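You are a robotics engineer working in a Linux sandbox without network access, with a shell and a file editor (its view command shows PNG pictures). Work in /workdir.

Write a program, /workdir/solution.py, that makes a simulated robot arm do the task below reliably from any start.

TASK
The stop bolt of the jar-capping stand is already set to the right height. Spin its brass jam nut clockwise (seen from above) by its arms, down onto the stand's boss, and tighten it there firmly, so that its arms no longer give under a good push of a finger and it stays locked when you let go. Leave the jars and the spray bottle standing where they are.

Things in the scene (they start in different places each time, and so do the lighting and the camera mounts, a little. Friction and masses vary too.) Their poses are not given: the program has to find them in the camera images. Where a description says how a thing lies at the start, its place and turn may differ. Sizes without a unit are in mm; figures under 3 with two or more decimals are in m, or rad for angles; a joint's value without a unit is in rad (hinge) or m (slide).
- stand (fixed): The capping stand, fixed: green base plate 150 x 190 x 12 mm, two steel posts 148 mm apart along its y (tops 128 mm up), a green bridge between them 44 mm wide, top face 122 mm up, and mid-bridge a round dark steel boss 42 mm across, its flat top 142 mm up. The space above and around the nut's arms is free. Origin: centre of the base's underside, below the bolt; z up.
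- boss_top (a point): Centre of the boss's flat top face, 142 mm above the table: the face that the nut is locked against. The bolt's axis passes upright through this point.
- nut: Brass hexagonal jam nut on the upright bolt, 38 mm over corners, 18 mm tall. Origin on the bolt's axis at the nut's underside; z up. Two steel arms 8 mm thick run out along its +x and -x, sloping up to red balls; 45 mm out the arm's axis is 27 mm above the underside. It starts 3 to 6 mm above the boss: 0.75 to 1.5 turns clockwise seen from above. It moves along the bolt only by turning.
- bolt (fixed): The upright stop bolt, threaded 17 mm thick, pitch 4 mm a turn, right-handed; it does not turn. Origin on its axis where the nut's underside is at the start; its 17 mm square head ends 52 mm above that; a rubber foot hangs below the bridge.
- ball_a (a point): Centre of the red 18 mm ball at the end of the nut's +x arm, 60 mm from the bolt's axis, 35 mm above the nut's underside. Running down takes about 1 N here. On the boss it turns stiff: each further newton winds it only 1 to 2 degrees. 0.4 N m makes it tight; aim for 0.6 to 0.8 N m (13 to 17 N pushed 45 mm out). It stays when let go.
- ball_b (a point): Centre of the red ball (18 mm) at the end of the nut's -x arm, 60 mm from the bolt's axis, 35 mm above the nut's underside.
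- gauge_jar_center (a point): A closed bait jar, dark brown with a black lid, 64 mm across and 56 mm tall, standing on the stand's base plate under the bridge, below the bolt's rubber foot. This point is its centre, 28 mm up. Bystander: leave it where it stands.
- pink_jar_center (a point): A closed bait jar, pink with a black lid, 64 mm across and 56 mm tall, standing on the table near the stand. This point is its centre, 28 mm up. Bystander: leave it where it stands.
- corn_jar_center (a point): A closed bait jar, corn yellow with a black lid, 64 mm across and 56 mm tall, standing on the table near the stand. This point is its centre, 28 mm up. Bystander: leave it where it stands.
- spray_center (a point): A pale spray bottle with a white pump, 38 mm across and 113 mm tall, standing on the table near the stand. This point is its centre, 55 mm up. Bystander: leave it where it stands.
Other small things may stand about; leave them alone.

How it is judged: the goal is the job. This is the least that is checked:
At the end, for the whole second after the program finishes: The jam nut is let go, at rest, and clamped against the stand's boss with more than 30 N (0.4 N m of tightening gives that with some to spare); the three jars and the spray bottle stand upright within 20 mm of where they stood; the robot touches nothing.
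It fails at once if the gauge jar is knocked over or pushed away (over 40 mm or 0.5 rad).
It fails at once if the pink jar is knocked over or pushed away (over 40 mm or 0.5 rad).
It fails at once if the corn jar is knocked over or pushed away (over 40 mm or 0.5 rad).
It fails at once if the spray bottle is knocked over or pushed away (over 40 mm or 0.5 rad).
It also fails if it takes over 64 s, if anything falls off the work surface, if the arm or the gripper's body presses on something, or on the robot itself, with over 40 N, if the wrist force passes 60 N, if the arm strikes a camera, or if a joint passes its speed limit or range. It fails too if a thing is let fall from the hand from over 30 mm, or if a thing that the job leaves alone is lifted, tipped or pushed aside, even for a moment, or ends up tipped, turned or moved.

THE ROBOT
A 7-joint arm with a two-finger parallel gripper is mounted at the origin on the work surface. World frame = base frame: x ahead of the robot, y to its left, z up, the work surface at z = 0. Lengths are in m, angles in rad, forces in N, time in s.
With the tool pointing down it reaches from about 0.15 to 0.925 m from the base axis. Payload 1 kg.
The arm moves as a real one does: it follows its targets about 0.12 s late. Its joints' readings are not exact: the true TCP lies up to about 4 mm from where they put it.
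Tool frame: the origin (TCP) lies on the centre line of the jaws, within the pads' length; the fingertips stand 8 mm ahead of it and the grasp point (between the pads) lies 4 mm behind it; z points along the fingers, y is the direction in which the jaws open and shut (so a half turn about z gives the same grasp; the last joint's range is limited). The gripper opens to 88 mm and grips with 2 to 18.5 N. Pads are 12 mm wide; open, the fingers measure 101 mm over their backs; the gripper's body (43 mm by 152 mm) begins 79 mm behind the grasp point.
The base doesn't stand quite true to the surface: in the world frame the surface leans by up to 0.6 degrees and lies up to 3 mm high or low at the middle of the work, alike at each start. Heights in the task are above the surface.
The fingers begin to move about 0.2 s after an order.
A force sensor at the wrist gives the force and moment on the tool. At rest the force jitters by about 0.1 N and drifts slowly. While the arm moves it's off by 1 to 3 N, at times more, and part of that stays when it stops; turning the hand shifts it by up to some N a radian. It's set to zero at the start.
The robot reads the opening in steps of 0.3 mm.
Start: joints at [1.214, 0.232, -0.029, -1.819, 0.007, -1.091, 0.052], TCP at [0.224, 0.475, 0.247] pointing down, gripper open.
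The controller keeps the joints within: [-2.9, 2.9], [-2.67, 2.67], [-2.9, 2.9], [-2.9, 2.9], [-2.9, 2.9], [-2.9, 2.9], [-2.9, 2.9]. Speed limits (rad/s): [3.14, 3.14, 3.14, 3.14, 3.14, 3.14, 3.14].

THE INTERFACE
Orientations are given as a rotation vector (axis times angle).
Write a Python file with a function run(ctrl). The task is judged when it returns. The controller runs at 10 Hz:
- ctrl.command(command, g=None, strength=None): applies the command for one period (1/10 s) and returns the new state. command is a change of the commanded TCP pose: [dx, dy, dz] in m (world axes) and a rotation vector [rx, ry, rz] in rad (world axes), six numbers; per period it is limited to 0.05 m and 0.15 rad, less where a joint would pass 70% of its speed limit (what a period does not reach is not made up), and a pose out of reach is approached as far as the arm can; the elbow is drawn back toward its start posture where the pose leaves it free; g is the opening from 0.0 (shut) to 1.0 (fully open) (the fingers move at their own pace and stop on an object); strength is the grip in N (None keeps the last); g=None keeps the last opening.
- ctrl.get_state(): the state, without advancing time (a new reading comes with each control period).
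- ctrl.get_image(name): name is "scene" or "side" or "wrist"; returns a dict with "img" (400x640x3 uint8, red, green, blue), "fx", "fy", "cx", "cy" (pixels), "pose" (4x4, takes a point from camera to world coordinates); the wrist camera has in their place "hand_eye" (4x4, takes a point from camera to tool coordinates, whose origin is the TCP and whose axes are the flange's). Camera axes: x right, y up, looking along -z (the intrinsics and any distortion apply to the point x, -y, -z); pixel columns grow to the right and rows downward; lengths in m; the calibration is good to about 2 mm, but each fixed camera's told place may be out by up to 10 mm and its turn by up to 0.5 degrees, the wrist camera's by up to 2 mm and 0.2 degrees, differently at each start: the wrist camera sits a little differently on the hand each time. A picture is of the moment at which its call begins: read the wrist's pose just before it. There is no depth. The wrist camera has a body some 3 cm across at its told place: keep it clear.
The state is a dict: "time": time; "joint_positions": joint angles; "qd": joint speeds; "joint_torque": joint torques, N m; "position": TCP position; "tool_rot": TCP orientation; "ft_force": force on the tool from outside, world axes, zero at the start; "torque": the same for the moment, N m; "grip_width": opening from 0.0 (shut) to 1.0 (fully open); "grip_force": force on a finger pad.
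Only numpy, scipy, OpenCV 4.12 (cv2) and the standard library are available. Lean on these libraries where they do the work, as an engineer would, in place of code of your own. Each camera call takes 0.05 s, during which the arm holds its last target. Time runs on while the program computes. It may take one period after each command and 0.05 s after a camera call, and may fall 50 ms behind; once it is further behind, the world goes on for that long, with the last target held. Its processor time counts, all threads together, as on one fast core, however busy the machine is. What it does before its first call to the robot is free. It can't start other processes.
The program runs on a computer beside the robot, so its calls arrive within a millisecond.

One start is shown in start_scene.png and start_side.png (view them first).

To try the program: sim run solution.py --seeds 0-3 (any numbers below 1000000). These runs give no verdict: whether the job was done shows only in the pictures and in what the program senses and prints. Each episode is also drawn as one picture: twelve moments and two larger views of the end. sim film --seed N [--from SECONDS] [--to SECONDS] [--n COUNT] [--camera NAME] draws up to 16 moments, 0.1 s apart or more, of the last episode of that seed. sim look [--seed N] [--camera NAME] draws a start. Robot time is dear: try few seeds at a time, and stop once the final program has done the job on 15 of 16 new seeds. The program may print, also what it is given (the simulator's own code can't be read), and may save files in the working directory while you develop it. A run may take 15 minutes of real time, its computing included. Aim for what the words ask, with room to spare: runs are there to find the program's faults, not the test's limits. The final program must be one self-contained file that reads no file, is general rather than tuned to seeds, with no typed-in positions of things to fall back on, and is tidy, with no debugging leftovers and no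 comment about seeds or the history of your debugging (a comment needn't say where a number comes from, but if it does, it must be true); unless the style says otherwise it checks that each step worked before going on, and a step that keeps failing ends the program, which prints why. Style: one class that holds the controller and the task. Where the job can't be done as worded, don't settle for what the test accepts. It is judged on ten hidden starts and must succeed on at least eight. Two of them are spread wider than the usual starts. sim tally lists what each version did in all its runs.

View /workdir/start_scene.png

View /workdir/start_side.png

```bash
cd /workdir; ls -la; sim --help; sim run --help; sim look --help; sim film --help; python3 -c "import numpy,scipy,cv2;print(numpy.__version__,scipy.__version__,cv2.__version__)"; nproc
```

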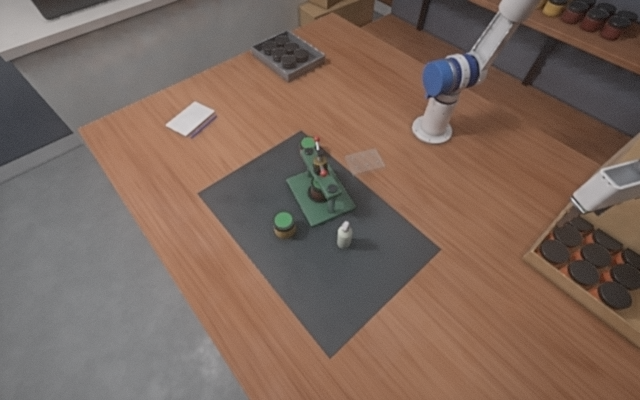

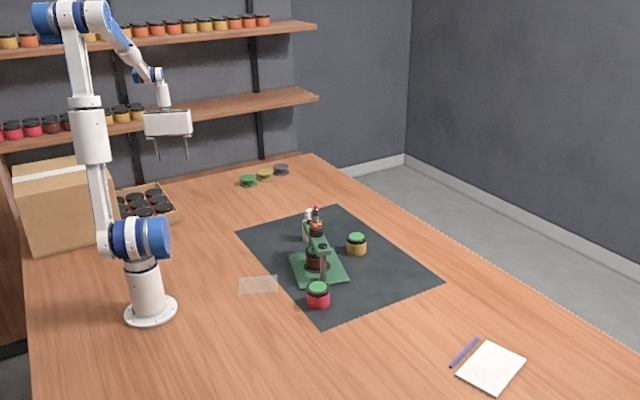

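```text
total 672
drwxr-xr-x  3 agent agent   4096 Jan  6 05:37 .
drwxr-xr-x 23 root  root    4096 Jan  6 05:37 ..
drwxr-xr-x  2 agent agent   4096 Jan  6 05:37 pics
-rw-r--r--  1 agent agent 335666 Jan  1  1970 start_scene.png
-rw-r--r--  1 agent agent 338457 Jan  1  1970 start_side.png
usage: sim [-h] {run,look,film,tally} ...

positional arguments:
  {run,look,film,tally}

options:
  -h, --help            show this help message and exit
usage: sim run [-h] [--seeds SEEDS] [--film] program

positional arguments:
  program

options:
  -h, --help     show this help message and exit
  --seeds SEEDS
  --film
usage: sim look [-h] [--seed SEED] [--camera CAMERA]

options:
  -h, --help       show this help message and exit
  --seed SEED
  --camera CAMERA
usage: sim film [-h] [--seed SEED] [--from START] [--to STOP] [--n N]
                [--camera CAMERA]

options:
  -h, --help       show this help message and exit
  --seed SEED
  --from START
  --to STOP
  --n N
  --camera CAMERA
2.3.5 1.16.1 4.12.0
4
```

```bash
cd /workdir; cat > probe.py <<'E'
import numpy as np, cv2, pickle, time
def run(ctrl):
    s=ctrl.get_state(); print(s)
    d={}
    for n in ("scene","side","wrist"):
        im=ctrl.get_image(n); d[n]=im
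        print(n,{k:v for k,v in im.items() if k!='img'})
    pickle.dump((s,d),open('probe.pkl','wb'))
    cv2.imwrite('w0.png',d['wrist']['img'][...,::-1])
E
sim run probe.py --seeds 0; for s in 1 2 3 4 5 6; do sim look --seed $s; done; ls pics
```

```text
seed 0: ran (1.45 s)
  peaks (forces smoothed over 0.04 s; joint_speed as a share of its limit): {'wrist_N': 0.01, 'joint_speed': 0.0}
  printed:
    {'time': 0.0, 'joint_positions': array([ 1.21449876,  0.23150955, -0.02861374, -1.81943633,  0.00759738,
           -1.09068927,  0.05210966]), 'qd': array([-0.00123407, -0.00086443, -0.00131851,  0.00078329,  0.0008717 ,
            0.00083216,  0.00011692]), 'joint_torque': array([ -0.07686534, -13.24663888,  -0.39714876,   6.58802669,
            -0.2294845 ,   0.01837617,   0.027647  ]), 'position': array([0.22343723, 0.47510452, 0.24647832]), 'tool_rot': array([-2.65233772e+00, -1.68332944e+00,  8.14144314e-05]), 'ft_force': array([0., 0., 0.]), 'torque': array([-0.00330733, -0.0021393 , -0.00497474]), 'grip_force': 0.0, 'grip_width': 1.0014185201997277}
    scene {'fx': 320.6665328482184, 'fy': 320.6665328482184, 'cx': 320.5815597911382, 'cy': 199.29767328930635, 'pose': array([[-0.81065693, -0.4879537 ,  0.32363024,  0.83227951],
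           [ 0.58528318, -0.69106522,  0.42411373,  0.37583127],
           [ 0.01670173,  0.53322607,  0.8458079 ,  0.82672642],
           [ 0.        ,  0.        ,  0.        ,  1.        ]])}
    side {'fx': 509.99794936447046, 'fy': 509.99794936447046, 'cx': 327.72117851889624, 'cy': 208.00442147078925, 'pose': array([[ 8.67000216e-01,  2.18600276e-01, -4.47799670e-01,
            -1.23682737e-01],
           [-4.98306864e-01,  3.78633792e-01, -7.79953025e-01,
            -1.21415312e+00],
           [-9.45859583e-04,  8.99361091e-01,  4.37205597e-01,
             8.05079429e-01],
           [ 0.00000000e+00,  0.00000000e+00,  0.00000000e+00,
             1.00000000e+00]])}
    wrist {'fx': 311.0273172270111, 'fy': 311.0273172270111, 'cx': 316.97210314698646, 'cy': 200.4467886596423, 'hand_eye': array([[ 3.27012216e-04,  9.51983187e-01,  3.06150135e-01,
             8.16823124e-02],
           [ 9.99999865e-01, -1.87678614e-04, -4.84550781e-04,
            -8.40228083e-04],
           [-4.03826364e-04,  3.06150252e-01, -9.51983120e-01,
            -1.39001098e-01],
           [ 0.00000000e+00,  0.00000000e+00,  0.00000000e+00,
             1.00000000e+00]])}
1 run
picture: /workdir/pics/look_1.png
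picture: /workdir/pics/look_2.png
picture: /workdir/pics/look_3.png
picture: /workdir/pics/look_4.png
picture: /workdir/pics/look_5.png
picture: /workdir/pics/look_6.png
look_1.png
look_2.png
look_3.png
look_4.png
look_5.png
look_6.png
```

```bash
cd /workdir; python3 -c "
import cv2,numpy as np
I=[cv2.imread(f'pics/look_{i}.png') for i in range(1,7)]
print(I[0].shape)
cv2.imwrite('m.png',np.vstack([np.hstack(I[i:i+2]) for i in (0,2,4)]) if I[0].shape[1]<700 else np.vstack(I))"
```

View /workdir/m.png

View /workdir/w0.png

```text
(400, 640, 3)
```

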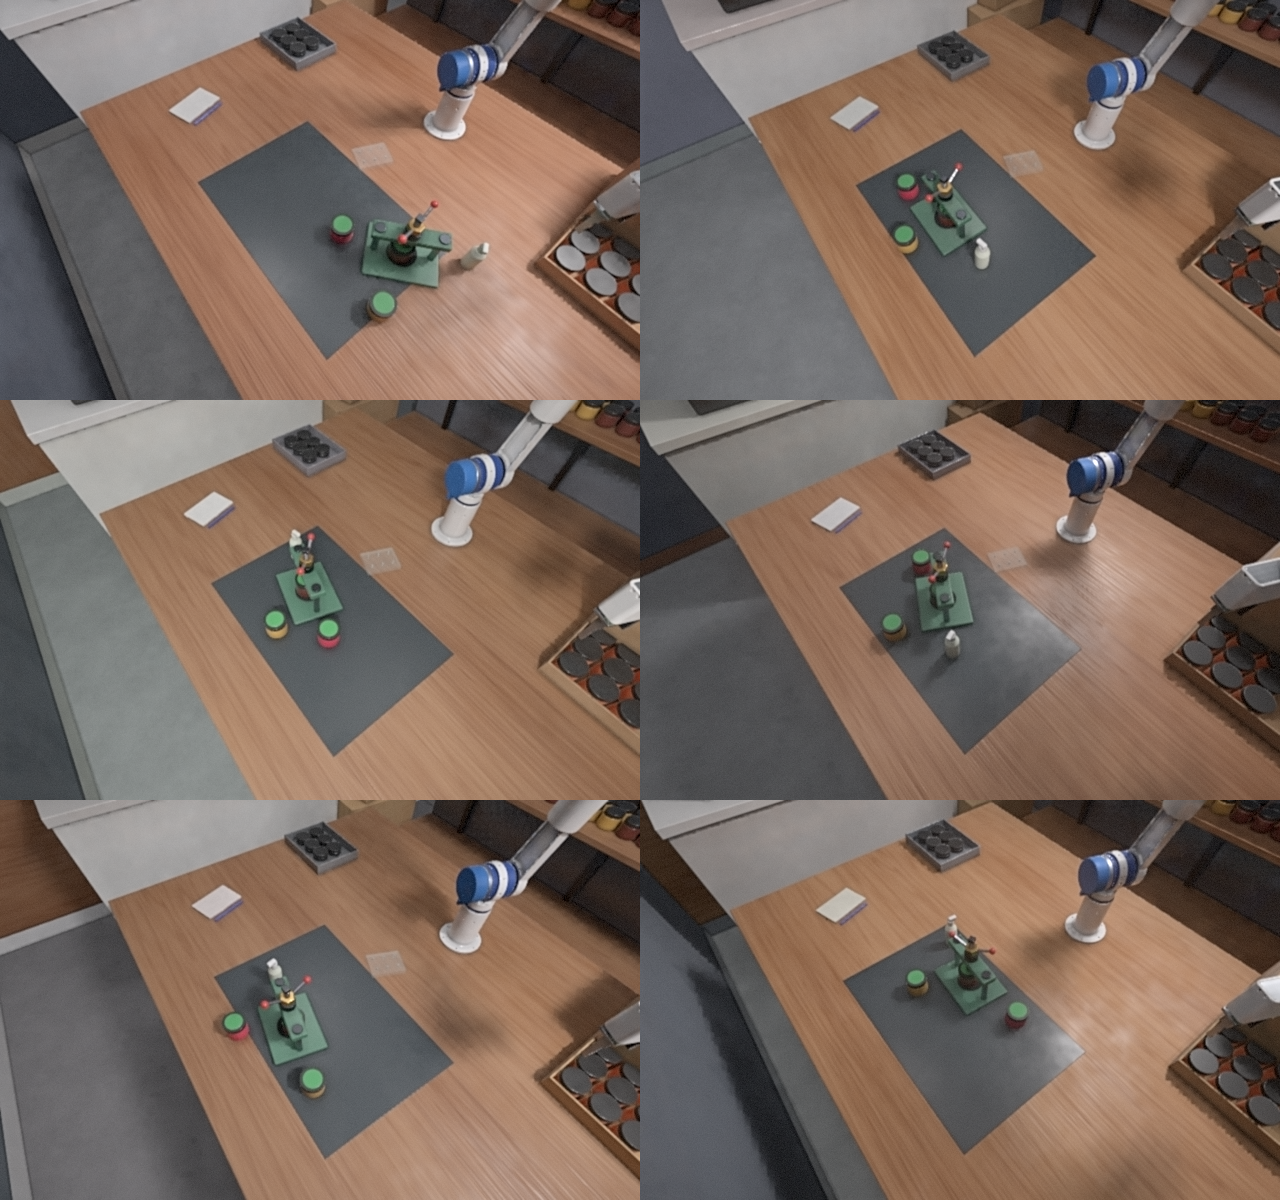

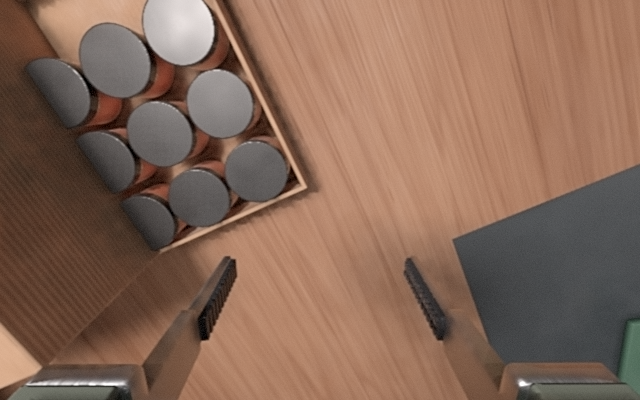

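```bash
cd /workdir; cat > probe.py <<'E'
import numpy as np, cv2, pickle, time
from scipy.spatial.transform import Rotation as R
def down(yaw): return R.from_euler('z',yaw)*R.from_euler('x',np.pi)
def run(ctrl):
    s=ctrl.get_state(); d={}
    xs=np.arange(.1,.95,.005); ys=np.arange(-.6,.6,.005)
    G=np.stack(np.meshgrid(xs,ys,indexing='ij')+(np.full((len(xs),len(ys)),.04),),-1)
    sc=0
    for n in ("scene","side"):
        im=ctrl.get_image(n); d[n]=im
        h=cv2.cvtColor(im['img'],cv2.COLOR_RGB2HSV)
        m=cv2.inRange(h,(50,60,35),(88,255,255))
        P=(G-im['pose'][:3,3])@im['pose'][:3,:3]
        u=im['cx']+im['fx']*P[...,0]/-P[...,2]; v=im['cy']-im['fy']*P[...,1]/-P[...,2]
        w=cv2.remap(m,u.astype('f4'),v.astype('f4'),cv2.INTER_LINEAR)/255.
        b=cv2.GaussianBlur(w,(0,0),10); sc=sc+b/2; print(n,b.max())
    c=G[np.unravel_index(sc.argmax(),sc.shape)]; print(c,sc.max())
    yaw=np.arctan2(c[1],c[0]); e=np.array([np.cos(yaw),np.sin(yaw),0]); t=np.array([-e[1],e[0],0])
    p=s['position'].copy(); r=R.from_rotvec(s['tool_rot'])
    views=[]
    for goal,n in (([c[0],c[1],.35]-.04*e,25),([c[0],c[1],.25]-.06*e+.04*t,10),([c[0],c[1],.25]-.06*e-.04*t,10)):
        dp=goal-p; dr=(down(yaw)*r.inv()).as_rotvec()
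        for k in np.diff((1-np.cos(np.linspace(0,np.pi,n+1)))/2):
            s=ctrl.command(np.r_[dp*k,dr*k],g=0.0,strength=18.5)
        p=goal; r=down(yaw)
        for i in range(6):
            s=ctrl.command(np.zeros(6)); print(np.round((s['position']-p)*1e3,2),np.round((R.from_rotvec(s['tool_rot'])*r.inv()).as_rotvec(),4),s['ft_force'].round(2),s['torque'].round(3))
        views.append((s,ctrl.get_image('wrist')))
    print(s)
    pickle.dump((d,views),open(f'probe_{int(c[0]*1000)}.pkl','wb'))
E
rm probe.pkl; sim run probe.py --seeds 1-2; python3 -c "
import pickle,glob,cv2,numpy as np
cv2.imwrite('m.png',np.hstack([np.vstack([v[1]['img'][...,::-1] for v in pickle.load(open(f,'rb'))[1]]) for f in sorted(glob.glob('probe_*.pkl'))]))"
```

View /workdir/m.png

```text
seed 1: ran (7.85 s)
  peaks (forces smoothed over 0.04 s; joint_speed as a share of its limit): {'wrist_N': 0.25, 'joint_speed': 0.13}
  printed:
    scene 0.25442612982869567
    side 0.265676531542859
    [0.52 0.11 0.04] 0.17826917583582524
    [-0.56 -0.05 -0.23] [0.0002 0.0003 0.0004] [-0.78 -0.21  0.26] [-0.005  0.004  0.005]
    [ 0.08  0.08 -0.5 ] [-0.0004  0.001   0.0001] [-0.85 -0.03  0.12] [-0.003 -0.003  0.003]
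    [ 0.62  0.44 -0.35] [-0.0006  0.0006  0.0005] [-0.9   0.07 -0.15] [ 0.002 -0.    -0.007]
    [0.83 0.47 0.2 ] [-0.0003 -0.0005  0.0006] [-1.11 -0.02  0.11] [ 0.005  0.006 -0.005]
    [0.54 0.29 0.21] [-0.0002 -0.0004  0.0004] [-0.98  0.02  0.07] [0.    0.01  0.007]
    [0.31 0.14 0.14] [-0.0002 -0.0002  0.0002] [-0.64  0.12 -0.07] [-0.004  0.013 -0.006]
    [-0.05 -0.03  1.14] [-0.      0.0006  0.0009] [-0.77  0.02  0.19] [0.014 0.025 0.007]
    [-0.02  0.69  0.38] [ 0.0001 -0.0001  0.0015] [-0.93 -0.13  0.01] [ 0.005 -0.002 -0.001]
    [0.12 0.62 0.01] [-0.0002  0.0001  0.0012] [-0.63 -0.08  0.02] [0.001 0.005 0.003]
    [ 0.14  0.39 -0.38] [-0.0006  0.0007  0.0007] [-0.67 -0.37  0.13] [ 0.008  0.009 -0.007]
    [ 0.13  0.2  -0.64] [-0.0009  0.0012  0.0004] [-0.7   0.08  0.02] [ 0.013 -0.    -0.006]
    [ 0.12  0.07 -0.46] [-0.0007  0.0009  0.0002] [-0.6   0.01  0.01] [ 0.01  -0.01  -0.007]
    [-0.16 -0.64  0.04] [-0.0002 -0.0004 -0.0035] [-1.31 -0.64  0.22] [-0.019  0.005  0.001]
    [ 0.16 -0.92 -0.06] [-0.0001 -0.0003 -0.0027] [-0.84  0.06  0.17] [-0.007  0.005 -0.011]
    [ 0.38 -0.31 -0.18] [-0.0002  0.0001 -0.0006] [-0.92  0.21  0.11] [0.001 0.003 0.012]
    [ 0.65  0.02 -0.26] [-0.0004  0.0003  0.0004] [-0.8  -0.07 -0.12] [-0.004  0.007 -0.007]
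    [ 0.92  0.15 -0.03] [-0.0003 -0.0003  0.0004] [-0.9   0.08  0.12] [ 0.007  0.015 -0.004]
    [0.77 0.12 0.13] [-0.0002 -0.0005  0.0003] [-0.83 -0.12 -0.06] [ 0.002  0.005 -0.002]
    {'time': 6.5, 'joint_positions': array([ 0.33344794,  0.1558041 , -0.15958647, -1.90959157,  0.02766332,
           -1.07782243, -0.04610005]), 'qd': array([-0.0352368 , -0.01097256,  0.03934132, -0.0113219 , -0.00889644,
           -0.00013285,  0.00768018]), 'joint_torque': array([ -1.18869233, -11.08379112,   0.58809054,   4.95039918,
            -0.43119495,  -0.23600754,   0.10105579]), 'position': array([0.47035218, 0.05856962, 0.25012817]), 'tool_rot': array([3.12423469e+00, 3.27328935e-01, 7.88625614e-04]), 'ft_force': array([-0.83196829, -0.12053905, -0.05720446]), 'torque': array([ 0.00210358,  0.00469489, -0.00234436]), 'grip_force': 0.0, 'grip_width': 0.003778937812074444}
seed 2: ran (7.85 s)
  peaks (forces smoothed over 0.04 s; joint_speed as a share of its limit): {'wrist_N': 0.34, 'joint_speed': 0.25}
  printed:
    scene 0.1455341471144946
    side 0.03157627447530156
    [ 0.645 -0.17   0.04 ] 0.0813354945008561
    [-2.25 -0.96  0.42] [-0.0005 -0.0004 -0.0015] [-0.54 -0.52  0.24] [-0.001 -0.002 -0.01 ]
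    [-0.75 -0.56 -0.65] [-0.0001  0.0016 -0.0012] [-0.5  -0.15 -0.35] [ 0.004 -0.014 -0.006]
    [ 0.18  0.08 -0.31] [-0.0001  0.0012  0.0001] [-0.65 -0.04 -0.24] [ 0.016 -0.008 -0.005]
    [0.48 0.21 0.3 ] [-0.0003  0.0001  0.0005] [-0.27 -0.26  0.07] [ 0.    -0.003  0.009]
    [0.32 0.19 0.25] [-0.0002  0.0001  0.0005] [-0.43 -0.18 -0.25] [-0.    -0.001 -0.001]
    [0.19 0.12 0.16] [-0.0002  0.0001  0.0003] [-0.39 -0.28 -0.01] [ 0.012 -0.008 -0.006]
    [0.17 0.56 1.13] [0.0001 0.0005 0.0018] [-0.44 -0.11 -0.18] [ 0.002  0.012 -0.001]
    [ 0.42  0.78 -0.22] [-0.0002  0.0009  0.0016] [-0.18 -0.01  0.19] [0.012 0.004 0.013]
    [ 0.41  0.45 -0.88] [-0.0003  0.0016  0.001 ] [-0.16 -0.13  0.05] [ 0.003 -0.009 -0.002]
    [ 0.31  0.17 -0.67] [-0.0003  0.0012  0.0004] [-0.1  -0.31  0.19] [ 0.002 -0.011  0.004]
    [ 0.22 -0.   -0.34] [-0.0003  0.0007  0.0001] [-0.29 -0.15  0.14] [ 0.006 -0.005 -0.001]
    [ 0.15 -0.09 -0.14] [-0.0002  0.0004 -0.    ] [-0.09 -0.14 -0.03] [-0.011 -0.007 -0.011]
    [-0.05  0.48 -0.48] [-0.0001  0.0007 -0.0008] [-0.38 -0.31 -0.08] [ 0.002 -0.007 -0.017]
    [ 0.19  0.16 -0.17] [-0.0001  0.      0.0006] [-0.38 -0.04 -0.04] [ 0.006  0.009 -0.016]
    [0.55 0.21 0.22] [-0.0003 -0.0007  0.0012] [-0.1   0.   -0.11] [0.009 0.007 0.006]
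    [0.79 0.14 0.52] [-0.0005 -0.0012  0.0011] [-0.09 -0.24 -0.13] [ 0.003  0.001 -0.006]
    [0.57 0.1  0.38] [-0.0004 -0.0008  0.0008] [-0.5  -0.37 -0.08] [0.007 0.002 0.006]
    [0.33 0.06 0.21] [-0.0003 -0.0003  0.0005] [-0.41 -0.38 -0.2 ] [ 0.01  -0.005 -0.017]
    {'time': 6.5, 'joint_positions': array([-0.19930332,  0.38607209, -0.09750264, -1.60296854,  0.03992204,
           -1.15415311, -0.04861505]), 'qd': array([-0.03356938, -0.00790246,  0.04376843, -0.00934112, -0.01960496,
            0.00134362,  0.01618023]), 'joint_torque': array([ -1.21215263, -16.5031441 ,   0.2434949 ,   5.16690362,
            -0.42446201,  -0.15162187,   0.07223174]), 'position': array([ 0.57711608, -0.19332775,  0.25021254]), 'tool_rot': array([ 3.11543728e+00, -4.02876929e-01,  5.05028974e-04]), 'ft_force': array([-0.40935282, -0.37954933, -0.20125013]), 'torque': array([ 0.0103993 , -0.00530163, -0.01732586]), 'grip_force': 0.0, 'grip_width': 0.003778937812074444}
seed 1 drawn, picture: /workdir/pics/film_3_1.png
seed 2 drawn, picture: /workdir/pics/film_3_2.png
2 run
```

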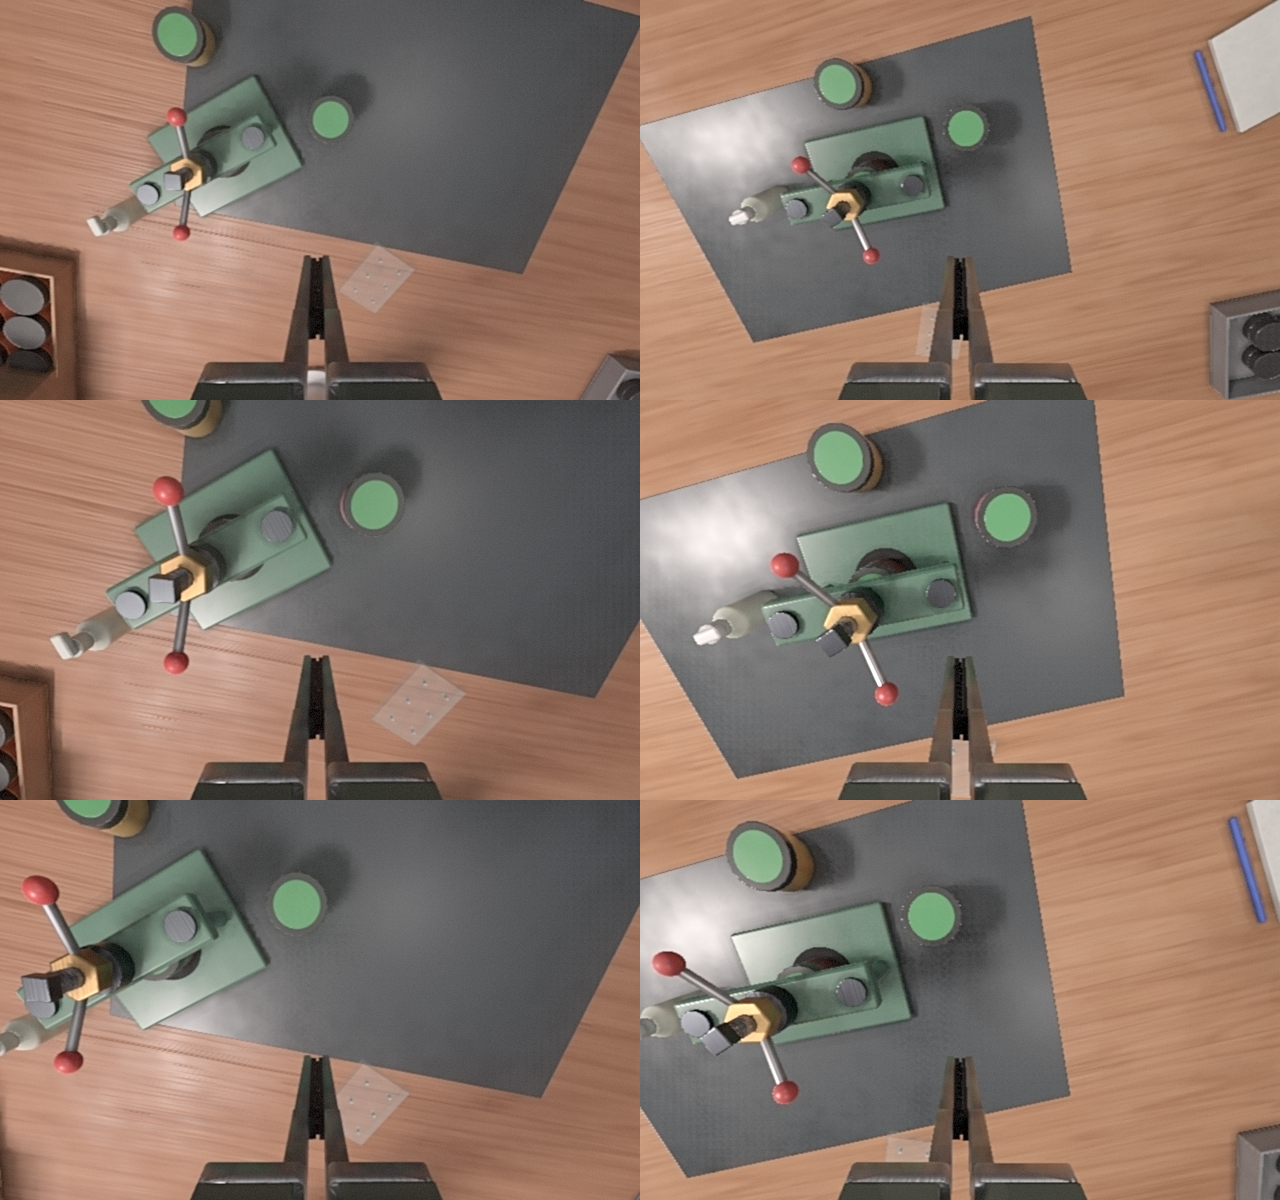

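```bash
cd /workdir; for s in 1 2 3 4 5 6; do cp pics/look_$s.png sc_$s.png; sim look --seed $s --camera side >/dev/null; done; ls pics; cat > an.py <<'E'
import pickle,glob,cv2,numpy as np
rows=[]
for f in sorted(glob.glob('probe_*.pkl')):
    d,v=pickle.load(open(f,'rb'))
    for im in (d['scene'],d['side'],v[0][1]):
        I=im['img']; h=cv2.cvtColor(cv2.GaussianBlur(I,(3,3),0),cv2.COLOR_RGB2HSV)
        g=cv2.inRange(h,(50,45,30),(90,255,255))
        f_=I.astype(float); red=(f_[...,0]-f_[...,1])/(f_[...,0]+f_[...,1]+10)
        rows.append(np.hstack([I[...,::-1],cv2.merge([np.where(g>0,h[...,1],0).astype('u1'),g,np.clip((red-.15)*800,0,255).astype('u1')])]))
cv2.imwrite('m.png',np.vstack(rows[:2]+rows[3:]))
d,v=pickle.load(open(sorted(glob.glob('probe_*.pkl'))[0],'rb'))
h=cv2.cvtColor(v[1][1]['img'],cv2.COLOR_RGB2HSV)
print(h[91,152:184]); print(h[262,162:190:2]); print(h[90,260],h[104,374],h[104,343])
h=cv2.cvtColor(d['scene']['img'],cv2.COLOR_RGB2HSV); print(h[270,380],h[275,420],h[225,341],h[240,341],h[204,434],h[238,404],h[200,300])
E
python3 an.py
```

View /workdir/m.png

```text
film_3_1.png
film_3_2.png
look_1.png
look_10.png
look_11.png
look_12.png
look_2.png
look_3.png
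look_4.png
look_5.png
look_6.png
look_7.png
look_8.png
look_9.png
[[  5 114 203]
 [  3 124 209]
 [  2 138 209]
 [  1 142 216]
 [  1 142 222]
 [  1 142 223]
 [  0 138 226]
 [  1 133 226]
 [  1 127 228]
 [  1 122 229]
 [  1 121 226]
 [  1 123 220]
 [  1 126 213]
 [  1 127 213]
 [  1 129 210]
 [  0 126 213]
 [  0 125 215]
 [  1 129 206]
 [  1 135 197]
 [  1 137 193]
 [  1 145 180]
 [  1 146 175]
 [  1 149 166]
 [  1 149 161]
 [  1 148 155]
 [  1 147 147]
 [  1 149 137]
 [  1 150 126]
 [  2 151 115]
 [  2 139 110]
 [  1 123 102]
 [  2  95  99]]
[[  6  93 206]
 [  2 129 190]
 [  1 148 193]
 [  0 143 201]
 [  0 141 196]
 [  0 137 192]
 [  0 137 183]
 [  0 132 179]
 [  0 143 160]
 [  0 148 150]
 [  0 169 124]
 [  0 161 122]
 [  2 168 105]
 [  5 118 130]]
[68 39 97] [ 62  68 164] [ 2 43 96]
[ 74  56 118] [ 74  43 141] [ 66  96 160] [175 177  72] [  1 142 165] [  0  95 236] [105  22  91]
```

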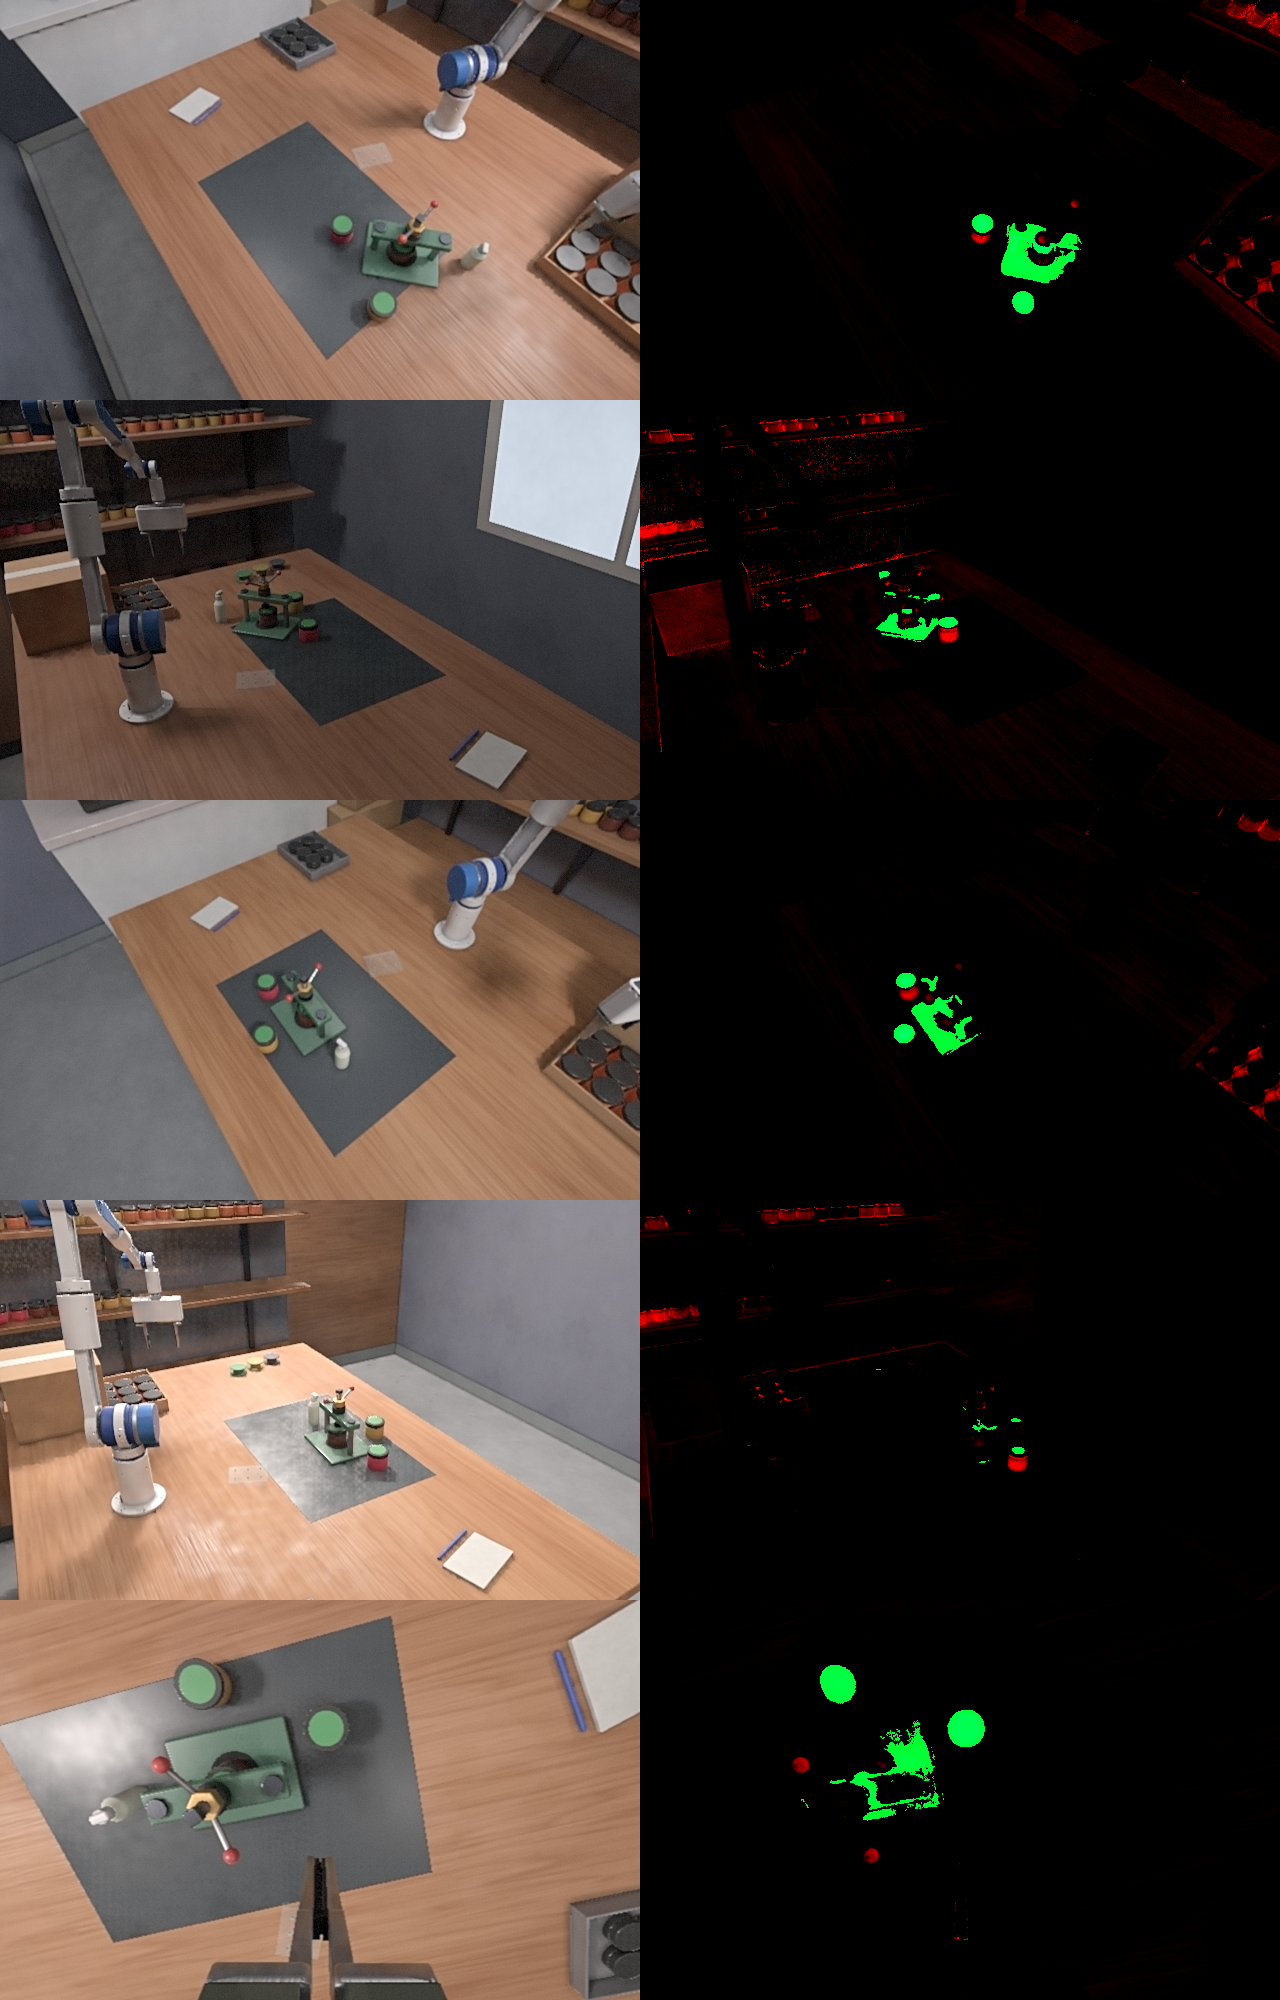

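```bash
cd /workdir; cat > solution.py <<'E'
"""Run the capping stand's jam nut down onto its boss and tighten it.

The fixed cameras give the stand's rough place and the wrist camera the nut's
two red balls. The shut fingers then go down between the nut's arms and push
one arm clockwise round the bolt. The hand keeps its orientation meanwhile, and
the wrist sensor gives the torque about the bolt's axis.
"""
from itertools import combinations

import cv2
import numpy as np
from scipy.optimize import least_squares
from scipy.spatial.transform import Rotation

PERIOD = 0.1
TIME_BUDGET = 59.0          # s; leaves time to withdraw
GRIP = 18.5                 # N; holds the fingers together as one pusher

# The nut (m).
BALL_RADIUS = 0.009
BALL_REACH = 0.060          # from the bolt's axis
BALL_HEIGHT = 0.180         # above the surface, to within a few mm
MAX_TURN = 2.25 * 2 * np.pi  # rad; well beyond the longest run-down

# The hand (m).
SURVEY_HEIGHT = 0.36
CLEAR_HEIGHT = 0.25         # fingertips some 40 mm above the bolt's head
PUSH_RADIUS = 0.041         # between the nut's corners and the ball
PUSH_DEPTH = 0.022          # TCP below the balls' centres at the start
ENTRY_LEAD = 1.0            # rad behind the arm that is to be pushed
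RUN_STEP = 0.06             # rad a period while running down
BACK_OFF = 0.22             # rad; frees the finger from the arm

# Torques about the bolt (N m) and force limits (N).
SEATED_TORQUE = 0.22
TIGHT_TORQUE = 0.70
TIGHT_MINIMUM = 0.62
PROOF_TORQUE = 0.50
MAX_GIVE = 0.02             # rad that the arm may yield to the proof push
ENTRY_FORCE = 7.0
MAX_FORCE = 35.0


class StepFailed(Exception):
    """A step of the task did not work; the message says why."""


class NutTightener:
    """The controller and the task."""

    def __init__(self, ctrl):
        self.ctrl = ctrl
        self.state = ctrl.get_state()
        self.target = np.array(self.state["position"])
        self.target_rot = Rotation.from_rotvec(self.state["tool_rot"])
        self.wrench_zero = np.zeros(6)
        self.centre = None      # midway between the balls, on the bolt's axis
        self.angle = None       # commanded bearing of the fingers from the bolt

    # ---- The task ----

    def run(self):
        try:
            self.find_nut_roughly()
            self.enter()
            self.tighten()
        except StepFailed as reason:
            print(f"Stopped: {reason}.")
        self.withdraw()

    def find_nut_roughly(self):
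        """Bring the wrist camera over the stand and find the balls."""
        stand = self.find_stand()
        yaw = np.arctan2(stand[1], stand[0])
        rot = Rotation.from_euler("xz", [np.pi, yaw])
        for ahead, aside in ((-0.04, 0), (-0.04, 0.09), (-0.04, -0.09), (-0.12, 0), (0.05, 0)):
            self.move(np.r_[stand, SURVEY_HEIGHT] + rot.apply([ahead, aside, 0]), rot)
            self.hold(3)
            sight = self.see_balls()
            if sight is not None:
                self.centre = self.at_ball_height(*sight).mean(axis=0)
                return
        raise StepFailed("the wrist camera did not find the nut's two red balls")

    def measure_nut(self):
        """Fit the nut to close views; set its centre and return an arm's bearing."""
        sights = []
        for ahead, aside in ((-0.065, 0.03), (-0.065, -0.03), (-0.09, 0), (-0.04, 0),
                             (-0.07, 0.06), (-0.07, -0.06)):
            above = np.r_[self.centre[:2], CLEAR_HEIGHT]
            self.move(above + self.target_rot.apply([ahead, aside, 0]))
            self.hold(4)
            sight = self.see_balls()
            if sight is not None:
                sights.append(sight)
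            for pair in combinations(sights, 2):
                centre, bearing, miss = self.fit_nut(pair)
                if miss < 0.002 and abs(centre[2] - BALL_HEIGHT) < 0.015:
                    self.centre = centre
                    return bearing
        raise StepFailed("no two close views of the nut agreed")

    def enter(self):
        """Lower the shut fingers into the gap behind one arm."""
        for _ in range(3):
            self.angle = self.measure_nut() + ENTRY_LEAD
            start = self.on_circle(self.angle)
            self.move(np.r_[start[:2], CLEAR_HEIGHT])
            self.move(start + [0, 0, 0.05])
            self.tare()
            if self.state["grip_width"] > 0.05:
                raise StepFailed("the fingers did not shut")
            if self.move(start, speed=0.04, force_limit=ENTRY_FORCE):
                self.tare()
                return
            self.withdraw()
        raise StepFailed("the fingers kept meeting something on the way down")

    def tighten(self):
        """Run the nut down, wind it tight and prove that it holds."""
        last_angle = self.angle - ENTRY_LEAD - MAX_TURN
        for _ in range(4):
            self.run_down(last_angle)
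            self.release()
            if not self.push_to(TIGHT_TORQUE):
                continue
            torque, tight_bearing = self.settled_load()
            self.release()
            torque -= self.drift
            if torque < TIGHT_MINIMUM or not self.push_to(PROOF_TORQUE):
                continue
            proof, bearing = self.settled_load()
            self.release()
            if self.wrap(tight_bearing - bearing) < MAX_GIVE:
                print(f"Nut tightened to {torque:.2f} N m; it held a push of {proof:.2f} N m.")
                return
        raise StepFailed("the nut did not come tight")

    def run_down(self, last_angle):
        """Push the arm round until the nut turns stiff."""
        while self.torque() < SEATED_TORQUE:
            if self.angle < last_angle:
                raise StepFailed("the nut never met the boss")
            self.turn(RUN_STEP)

    def push_to(self, goal):
        """Load the arm slowly to the goal torque; False if it gives way instead."""
        last_angle = self.angle - BACK_OFF - 0.9
        while self.angle > last_angle:
            lack = goal - self.torque()
            if lack <= 0:
                return True
            self.turn(np.clip(0.06 * lack, 0.004, 0.025))
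        return False

    def settled_load(self):
        """The torque and the fingers' bearing with the hand at rest."""
        self.hold(2)
        torque = self.torque(self.mean_wrench() - self.wrench_zero)
        offset = self.state["position"] - self.centre
        return torque, np.arctan2(offset[1], offset[0])

    def release(self):
        """Back the fingers off the arm and zero the sensor anew."""
        for _ in range(5):
            self.turn(-BACK_OFF / 5)
        old_zero = self.wrench_zero
        self.tare()
        self.drift = self.torque(self.wrench_zero - old_zero)

    def withdraw(self):
        """Lift the fingers clear of the nut."""
        if self.target[2] < CLEAR_HEIGHT - 0.02:
            self.move(np.r_[self.target[:2], CLEAR_HEIGHT + 0.03])
        self.hold(3)

    # ---- Motion and force ----

    def step(self, position, rot=None):
        """Command a pose for one period."""
        rot = self.target_rot if rot is None else rot
        change = np.r_[position - self.target, (rot * self.target_rot.inv()).as_rotvec()]
        self.state = self.ctrl.command(change, g=0.0, strength=GRIP)
        self.target, self.target_rot = np.array(position), rot

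    def hold(self, periods):
        for _ in range(periods):
            self.step(self.target)

    def move(self, goal, rot=None, speed=0.2, force_limit=np.inf):
        """Go smoothly along a straight line; False if stopped by a force."""
        start, start_rot = self.target, self.target_rot
        swing = np.zeros(3) if rot is None else (rot * start_rot.inv()).as_rotvec()
        duration = max(np.linalg.norm(goal - start) / speed, np.linalg.norm(swing) / 0.7, 0.6)
        for phase in np.linspace(0, np.pi, int(np.ceil(duration / PERIOD)) + 1)[1:]:
            share = (1 - np.cos(phase)) / 2
            self.step(start + share * (goal - start), Rotation.from_rotvec(share * swing) * start_rot)
            if np.linalg.norm((self.wrench() - self.wrench_zero)[:3]) > force_limit:
                return False
        return True

    def on_circle(self, angle):
        return self.centre + [PUSH_RADIUS * np.cos(angle), PUSH_RADIUS * np.sin(angle), -PUSH_DEPTH]

    def turn(self, clockwise):
        """Take the fingers one period's step round the bolt."""
        if clockwise > 0:
            if self.state["time"] > TIME_BUDGET:
                raise StepFailed("time ran out")
            if np.linalg.norm((self.wrench() - self.wrench_zero)[:3]) > MAX_FORCE:
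                raise StepFailed("the fingers met too great a force")
        self.angle -= clockwise
        self.step(self.on_circle(self.angle))

    def wrench(self):
        return np.r_[self.state["ft_force"], self.state["torque"]]

    def mean_wrench(self):
        readings = []
        for _ in range(3):
            self.hold(1)
            readings.append(self.wrench())
        return np.mean(readings, axis=0)

    def tare(self):
        self.hold(3)
        self.wrench_zero = self.mean_wrench()

    def torque(self, wrench=None):
        """The clockwise torque that the fingers put on the nut."""
        if wrench is None:
            wrench = self.wrench() - self.wrench_zero
        return np.cross(self.state["position"] - self.centre, wrench[:3])[2] + wrench[5]

    @staticmethod
    def wrap(angle):
        return (angle + np.pi) % (2 * np.pi) - np.pi

    # ---- Vision ----

    def find_stand(self):
        """The place on the table that the fixed cameras see as the greenest."""
        cell = 0.005
        x, y = np.meshgrid(np.arange(0.15, 0.93, cell), np.arange(-0.7, 0.7, cell))
        grid = np.dstack([x, y, np.full_like(x, 0.04)])
        score = np.zeros_like(x)
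        for name in ("scene", "side"):
            shot = self.ctrl.get_image(name)
            red, green, blue = cv2.split(cv2.GaussianBlur(shot["img"].astype(np.float32), (0, 0), 1))
            mask = ((green - np.maximum(red, blue)) / (green + 20) > 0.035).astype(np.float32)
            local = (grid - shot["pose"][:3, 3]) @ shot["pose"][:3, :3]
            depth = np.maximum(-local[..., 2], 1e-3)
            u = shot["cx"] + shot["fx"] * local[..., 0] / depth
            v = shot["cy"] - shot["fy"] * local[..., 1] / depth
            on_table = cv2.remap(mask, u.astype(np.float32), v.astype(np.float32), cv2.INTER_LINEAR)
            score += cv2.GaussianBlur(on_table, (0, 0), 0.06 / cell)
        if score.max() < 0.1:
            raise StepFailed("the fixed cameras did not find the green stand")
        return grid[np.unravel_index(score.argmax(), score.shape)][:2]

    def see_balls(self):
        """The wrist camera's place and its rays to the two balls, or None."""
        state = self.ctrl.get_state()
        shot = self.ctrl.get_image("wrist")
        hand = Rotation.from_rotvec(state["tool_rot"]).as_matrix()
        eye = state["position"] + hand @ shot["hand_eye"][:3, 3]
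        axes = hand @ shot["hand_eye"][:3, :3]

        # Wood and brass have more green than blue; the balls do not.
        red, green, blue = cv2.split(cv2.GaussianBlur(shot["img"].astype(np.float32), (0, 0), 0.8))
        redness = (red - green - 1.5 * np.maximum(green - blue, 0)) / (red + 20)

        best, best_flaw = None, np.inf
        for level in (0.12, 0.18, 0.24, 0.30, 0.36):
            blobs = self.ball_blobs((redness > level).astype(np.uint8), shot, eye, axes)
            for (ray_a, flaw_a), (ray_b, flaw_b) in combinations(blobs, 2):
                rays = np.array([ray_a, ray_b])
                a, b = self.at_ball_height(eye, rays)
                span_error = abs(np.linalg.norm(a - b) / (2 * BALL_REACH) - 1)
                flaw = flaw_a + flaw_b + 2 * span_error
                if span_error < 0.08 and flaw < best_flaw:
                    best, best_flaw = (eye, rays), flaw
        return best

    def ball_blobs(self, mask, shot, eye, axes):
        """The ray to each blob of a ball's size and shape, and how far off these are."""
        blobs = []
        for contour in cv2.findContours(mask, cv2.RETR_EXTERNAL, cv2.CHAIN_APPROX_NONE)[0]:
            if len(contour) < 20:
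                continue
            u, v = contour[:, 0].T
            rays = np.c_[(u - shot["cx"]) / shot["fx"], (shot["cy"] - v) / shot["fy"],
                         -np.ones(len(u))] @ axes.T
            rays /= np.linalg.norm(rays, axis=1, keepdims=True)
            # The rays that graze a ball form a circular cone about its centre.
            axis = np.linalg.lstsq(rays, np.ones(len(rays)), rcond=None)[0]
            axis /= np.linalg.norm(axis)
            if axis[2] > -0.3:
                continue
            distance = (BALL_HEIGHT - eye[2]) / axis[2]
            radii = distance * (np.linalg.norm(np.cross(rays, axis), axis=1) + 0.5 / shot["fx"])
            size_error = abs(radii.mean() / BALL_RADIUS - 1)
            roughness = radii.std() / BALL_RADIUS
            if size_error < 0.25 and roughness < 0.13:
                blobs.append((axis, size_error + 2 * roughness))
        return blobs

    @staticmethod
    def at_ball_height(eye, rays):
        return eye + rays * (BALL_HEIGHT - eye[2]) / rays[:, 2:]

    def fit_nut(self, sights):
        """The centre and bearing that fit the rays best, and the worst miss (m)."""
        def misses(pose):
            arm = BALL_REACH * np.array([np.cos(pose[3]), np.sin(pose[3]), 0])
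            rows = []
            for eye, rays in sights:
                sides = np.sign((rays - rays[::-1]) @ arm)[:, None]
                rows.append(np.cross(pose[:3] + sides * arm - eye, rays))
            return np.ravel(rows)

        a, b = self.at_ball_height(*sights[0])
        fit = least_squares(misses, np.r_[(a + b) / 2, np.arctan2(*(a - b)[1::-1])])
        return fit.x[:3], fit.x[3], np.abs(fit.fun).max()


def run(ctrl):
    NutTightener(ctrl).run()
E
cat > tail.py <<'E'

import pickle, os
class Spy:
    def __init__(s,c): s.c=c; s.log=[]; s.ims=[]; s.t=None
    def get_state(s): return s.c.get_state()
    def get_image(s,n):
        st=s.c.get_state(); im=s.c.get_image(n); s.ims.append((n,st,im)); return im
    def command(s,*a,**k):
        st=s.c.command(*a,**k); t=s.t
        s.log.append((st,t.angle,None if t.centre is None else t.centre.copy(),t.wrench_zero.copy(),t.target+a[0][:3])); return st
def run(ctrl):
    sp=Spy(ctrl); t=NutTightener(sp); sp.t=t
    f=t.fit_nut
    def fit(x):
        r=f(x); print('fit',np.round(r[0],4),round(r[1],3),round(r[2]*1e3,2)); return r
    t.fit_nut=fit
    t.run()
    print('end',t.state['time'])
    if t.centre is not None:
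        c=t.centre.copy(); b=t.measure_nut(); print('centre shift mm',((t.centre-c)*1e3).round(2))
        name=f'log_{int(c[0]*1000)}_{int(c[1]*1000)}.pkl'
    else: name='log_fail.pkl'
    print(name); pickle.dump((sp.log,sp.ims),open(name,'wb'))
E
cat > off.py <<'E'
import pickle,glob,numpy as np,solution as S,time
class F:
    def get_state(s): return s.st
    def get_image(s,n): return s.im[n]
for f in sorted(glob.glob('probe_*.pkl')):
    d,v=pickle.load(open(f,'rb')); c=F(); c.st=v[0][0]; c.im=d; t=S.NutTightener(c); print(t.find_stand())
    ss=[]
    for st,im in v:
        c.st=st; c.im={'wrist':im}; t0=time.time(); s=t.see_balls(); print(time.time()-t0, None if s is None else t.at_ball_height(*s).round(4).tolist()); ss.append(s)
    print(t.fit_nut(ss[:2]),t.fit_nut(ss[1:]))
E
python3 off.py
```

```text
[0.48  0.205]
0.01767277717590332 [[0.3978, 0.2349, 0.18], [0.5186, 0.2489, 0.18]]
0.008324861526489258 [[0.3972, 0.2344, 0.18], [0.5187, 0.248, 0.18]]
0.005724191665649414 [[0.398, 0.2358, 0.18], [0.5196, 0.2493, 0.18]]
(array([0.45943191, 0.23996033, 0.18389109]), np.float64(-3.0281517760087064), np.float64(0.0004891788869261088)) (array([0.45988977, 0.23961007, 0.1837825 ]), np.float64(-3.0309887470899297), np.float64(0.0004890176415277853))
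[0.625 0.005]
0.00653839111328125 [[0.5518, -0.0462, 0.18], [0.6661, -0.0116, 0.18]]
0.006472587585449219 [[0.5517, -0.0462, 0.18], [0.6658, -0.0122, 0.18]]
0.0066831111907958984 [[0.5526, -0.0476, 0.18], [0.6667, -0.0134, 0.18]]
(array([ 0.60838372, -0.02826542,  0.1784192 ]), np.float64(-2.849718221331806), np.float64(0.00021208836497536854)) (array([ 0.60870727, -0.02862443,  0.17827561]), np.float64(-2.8510950156154453), np.float64(0.00047700984095612464))
```

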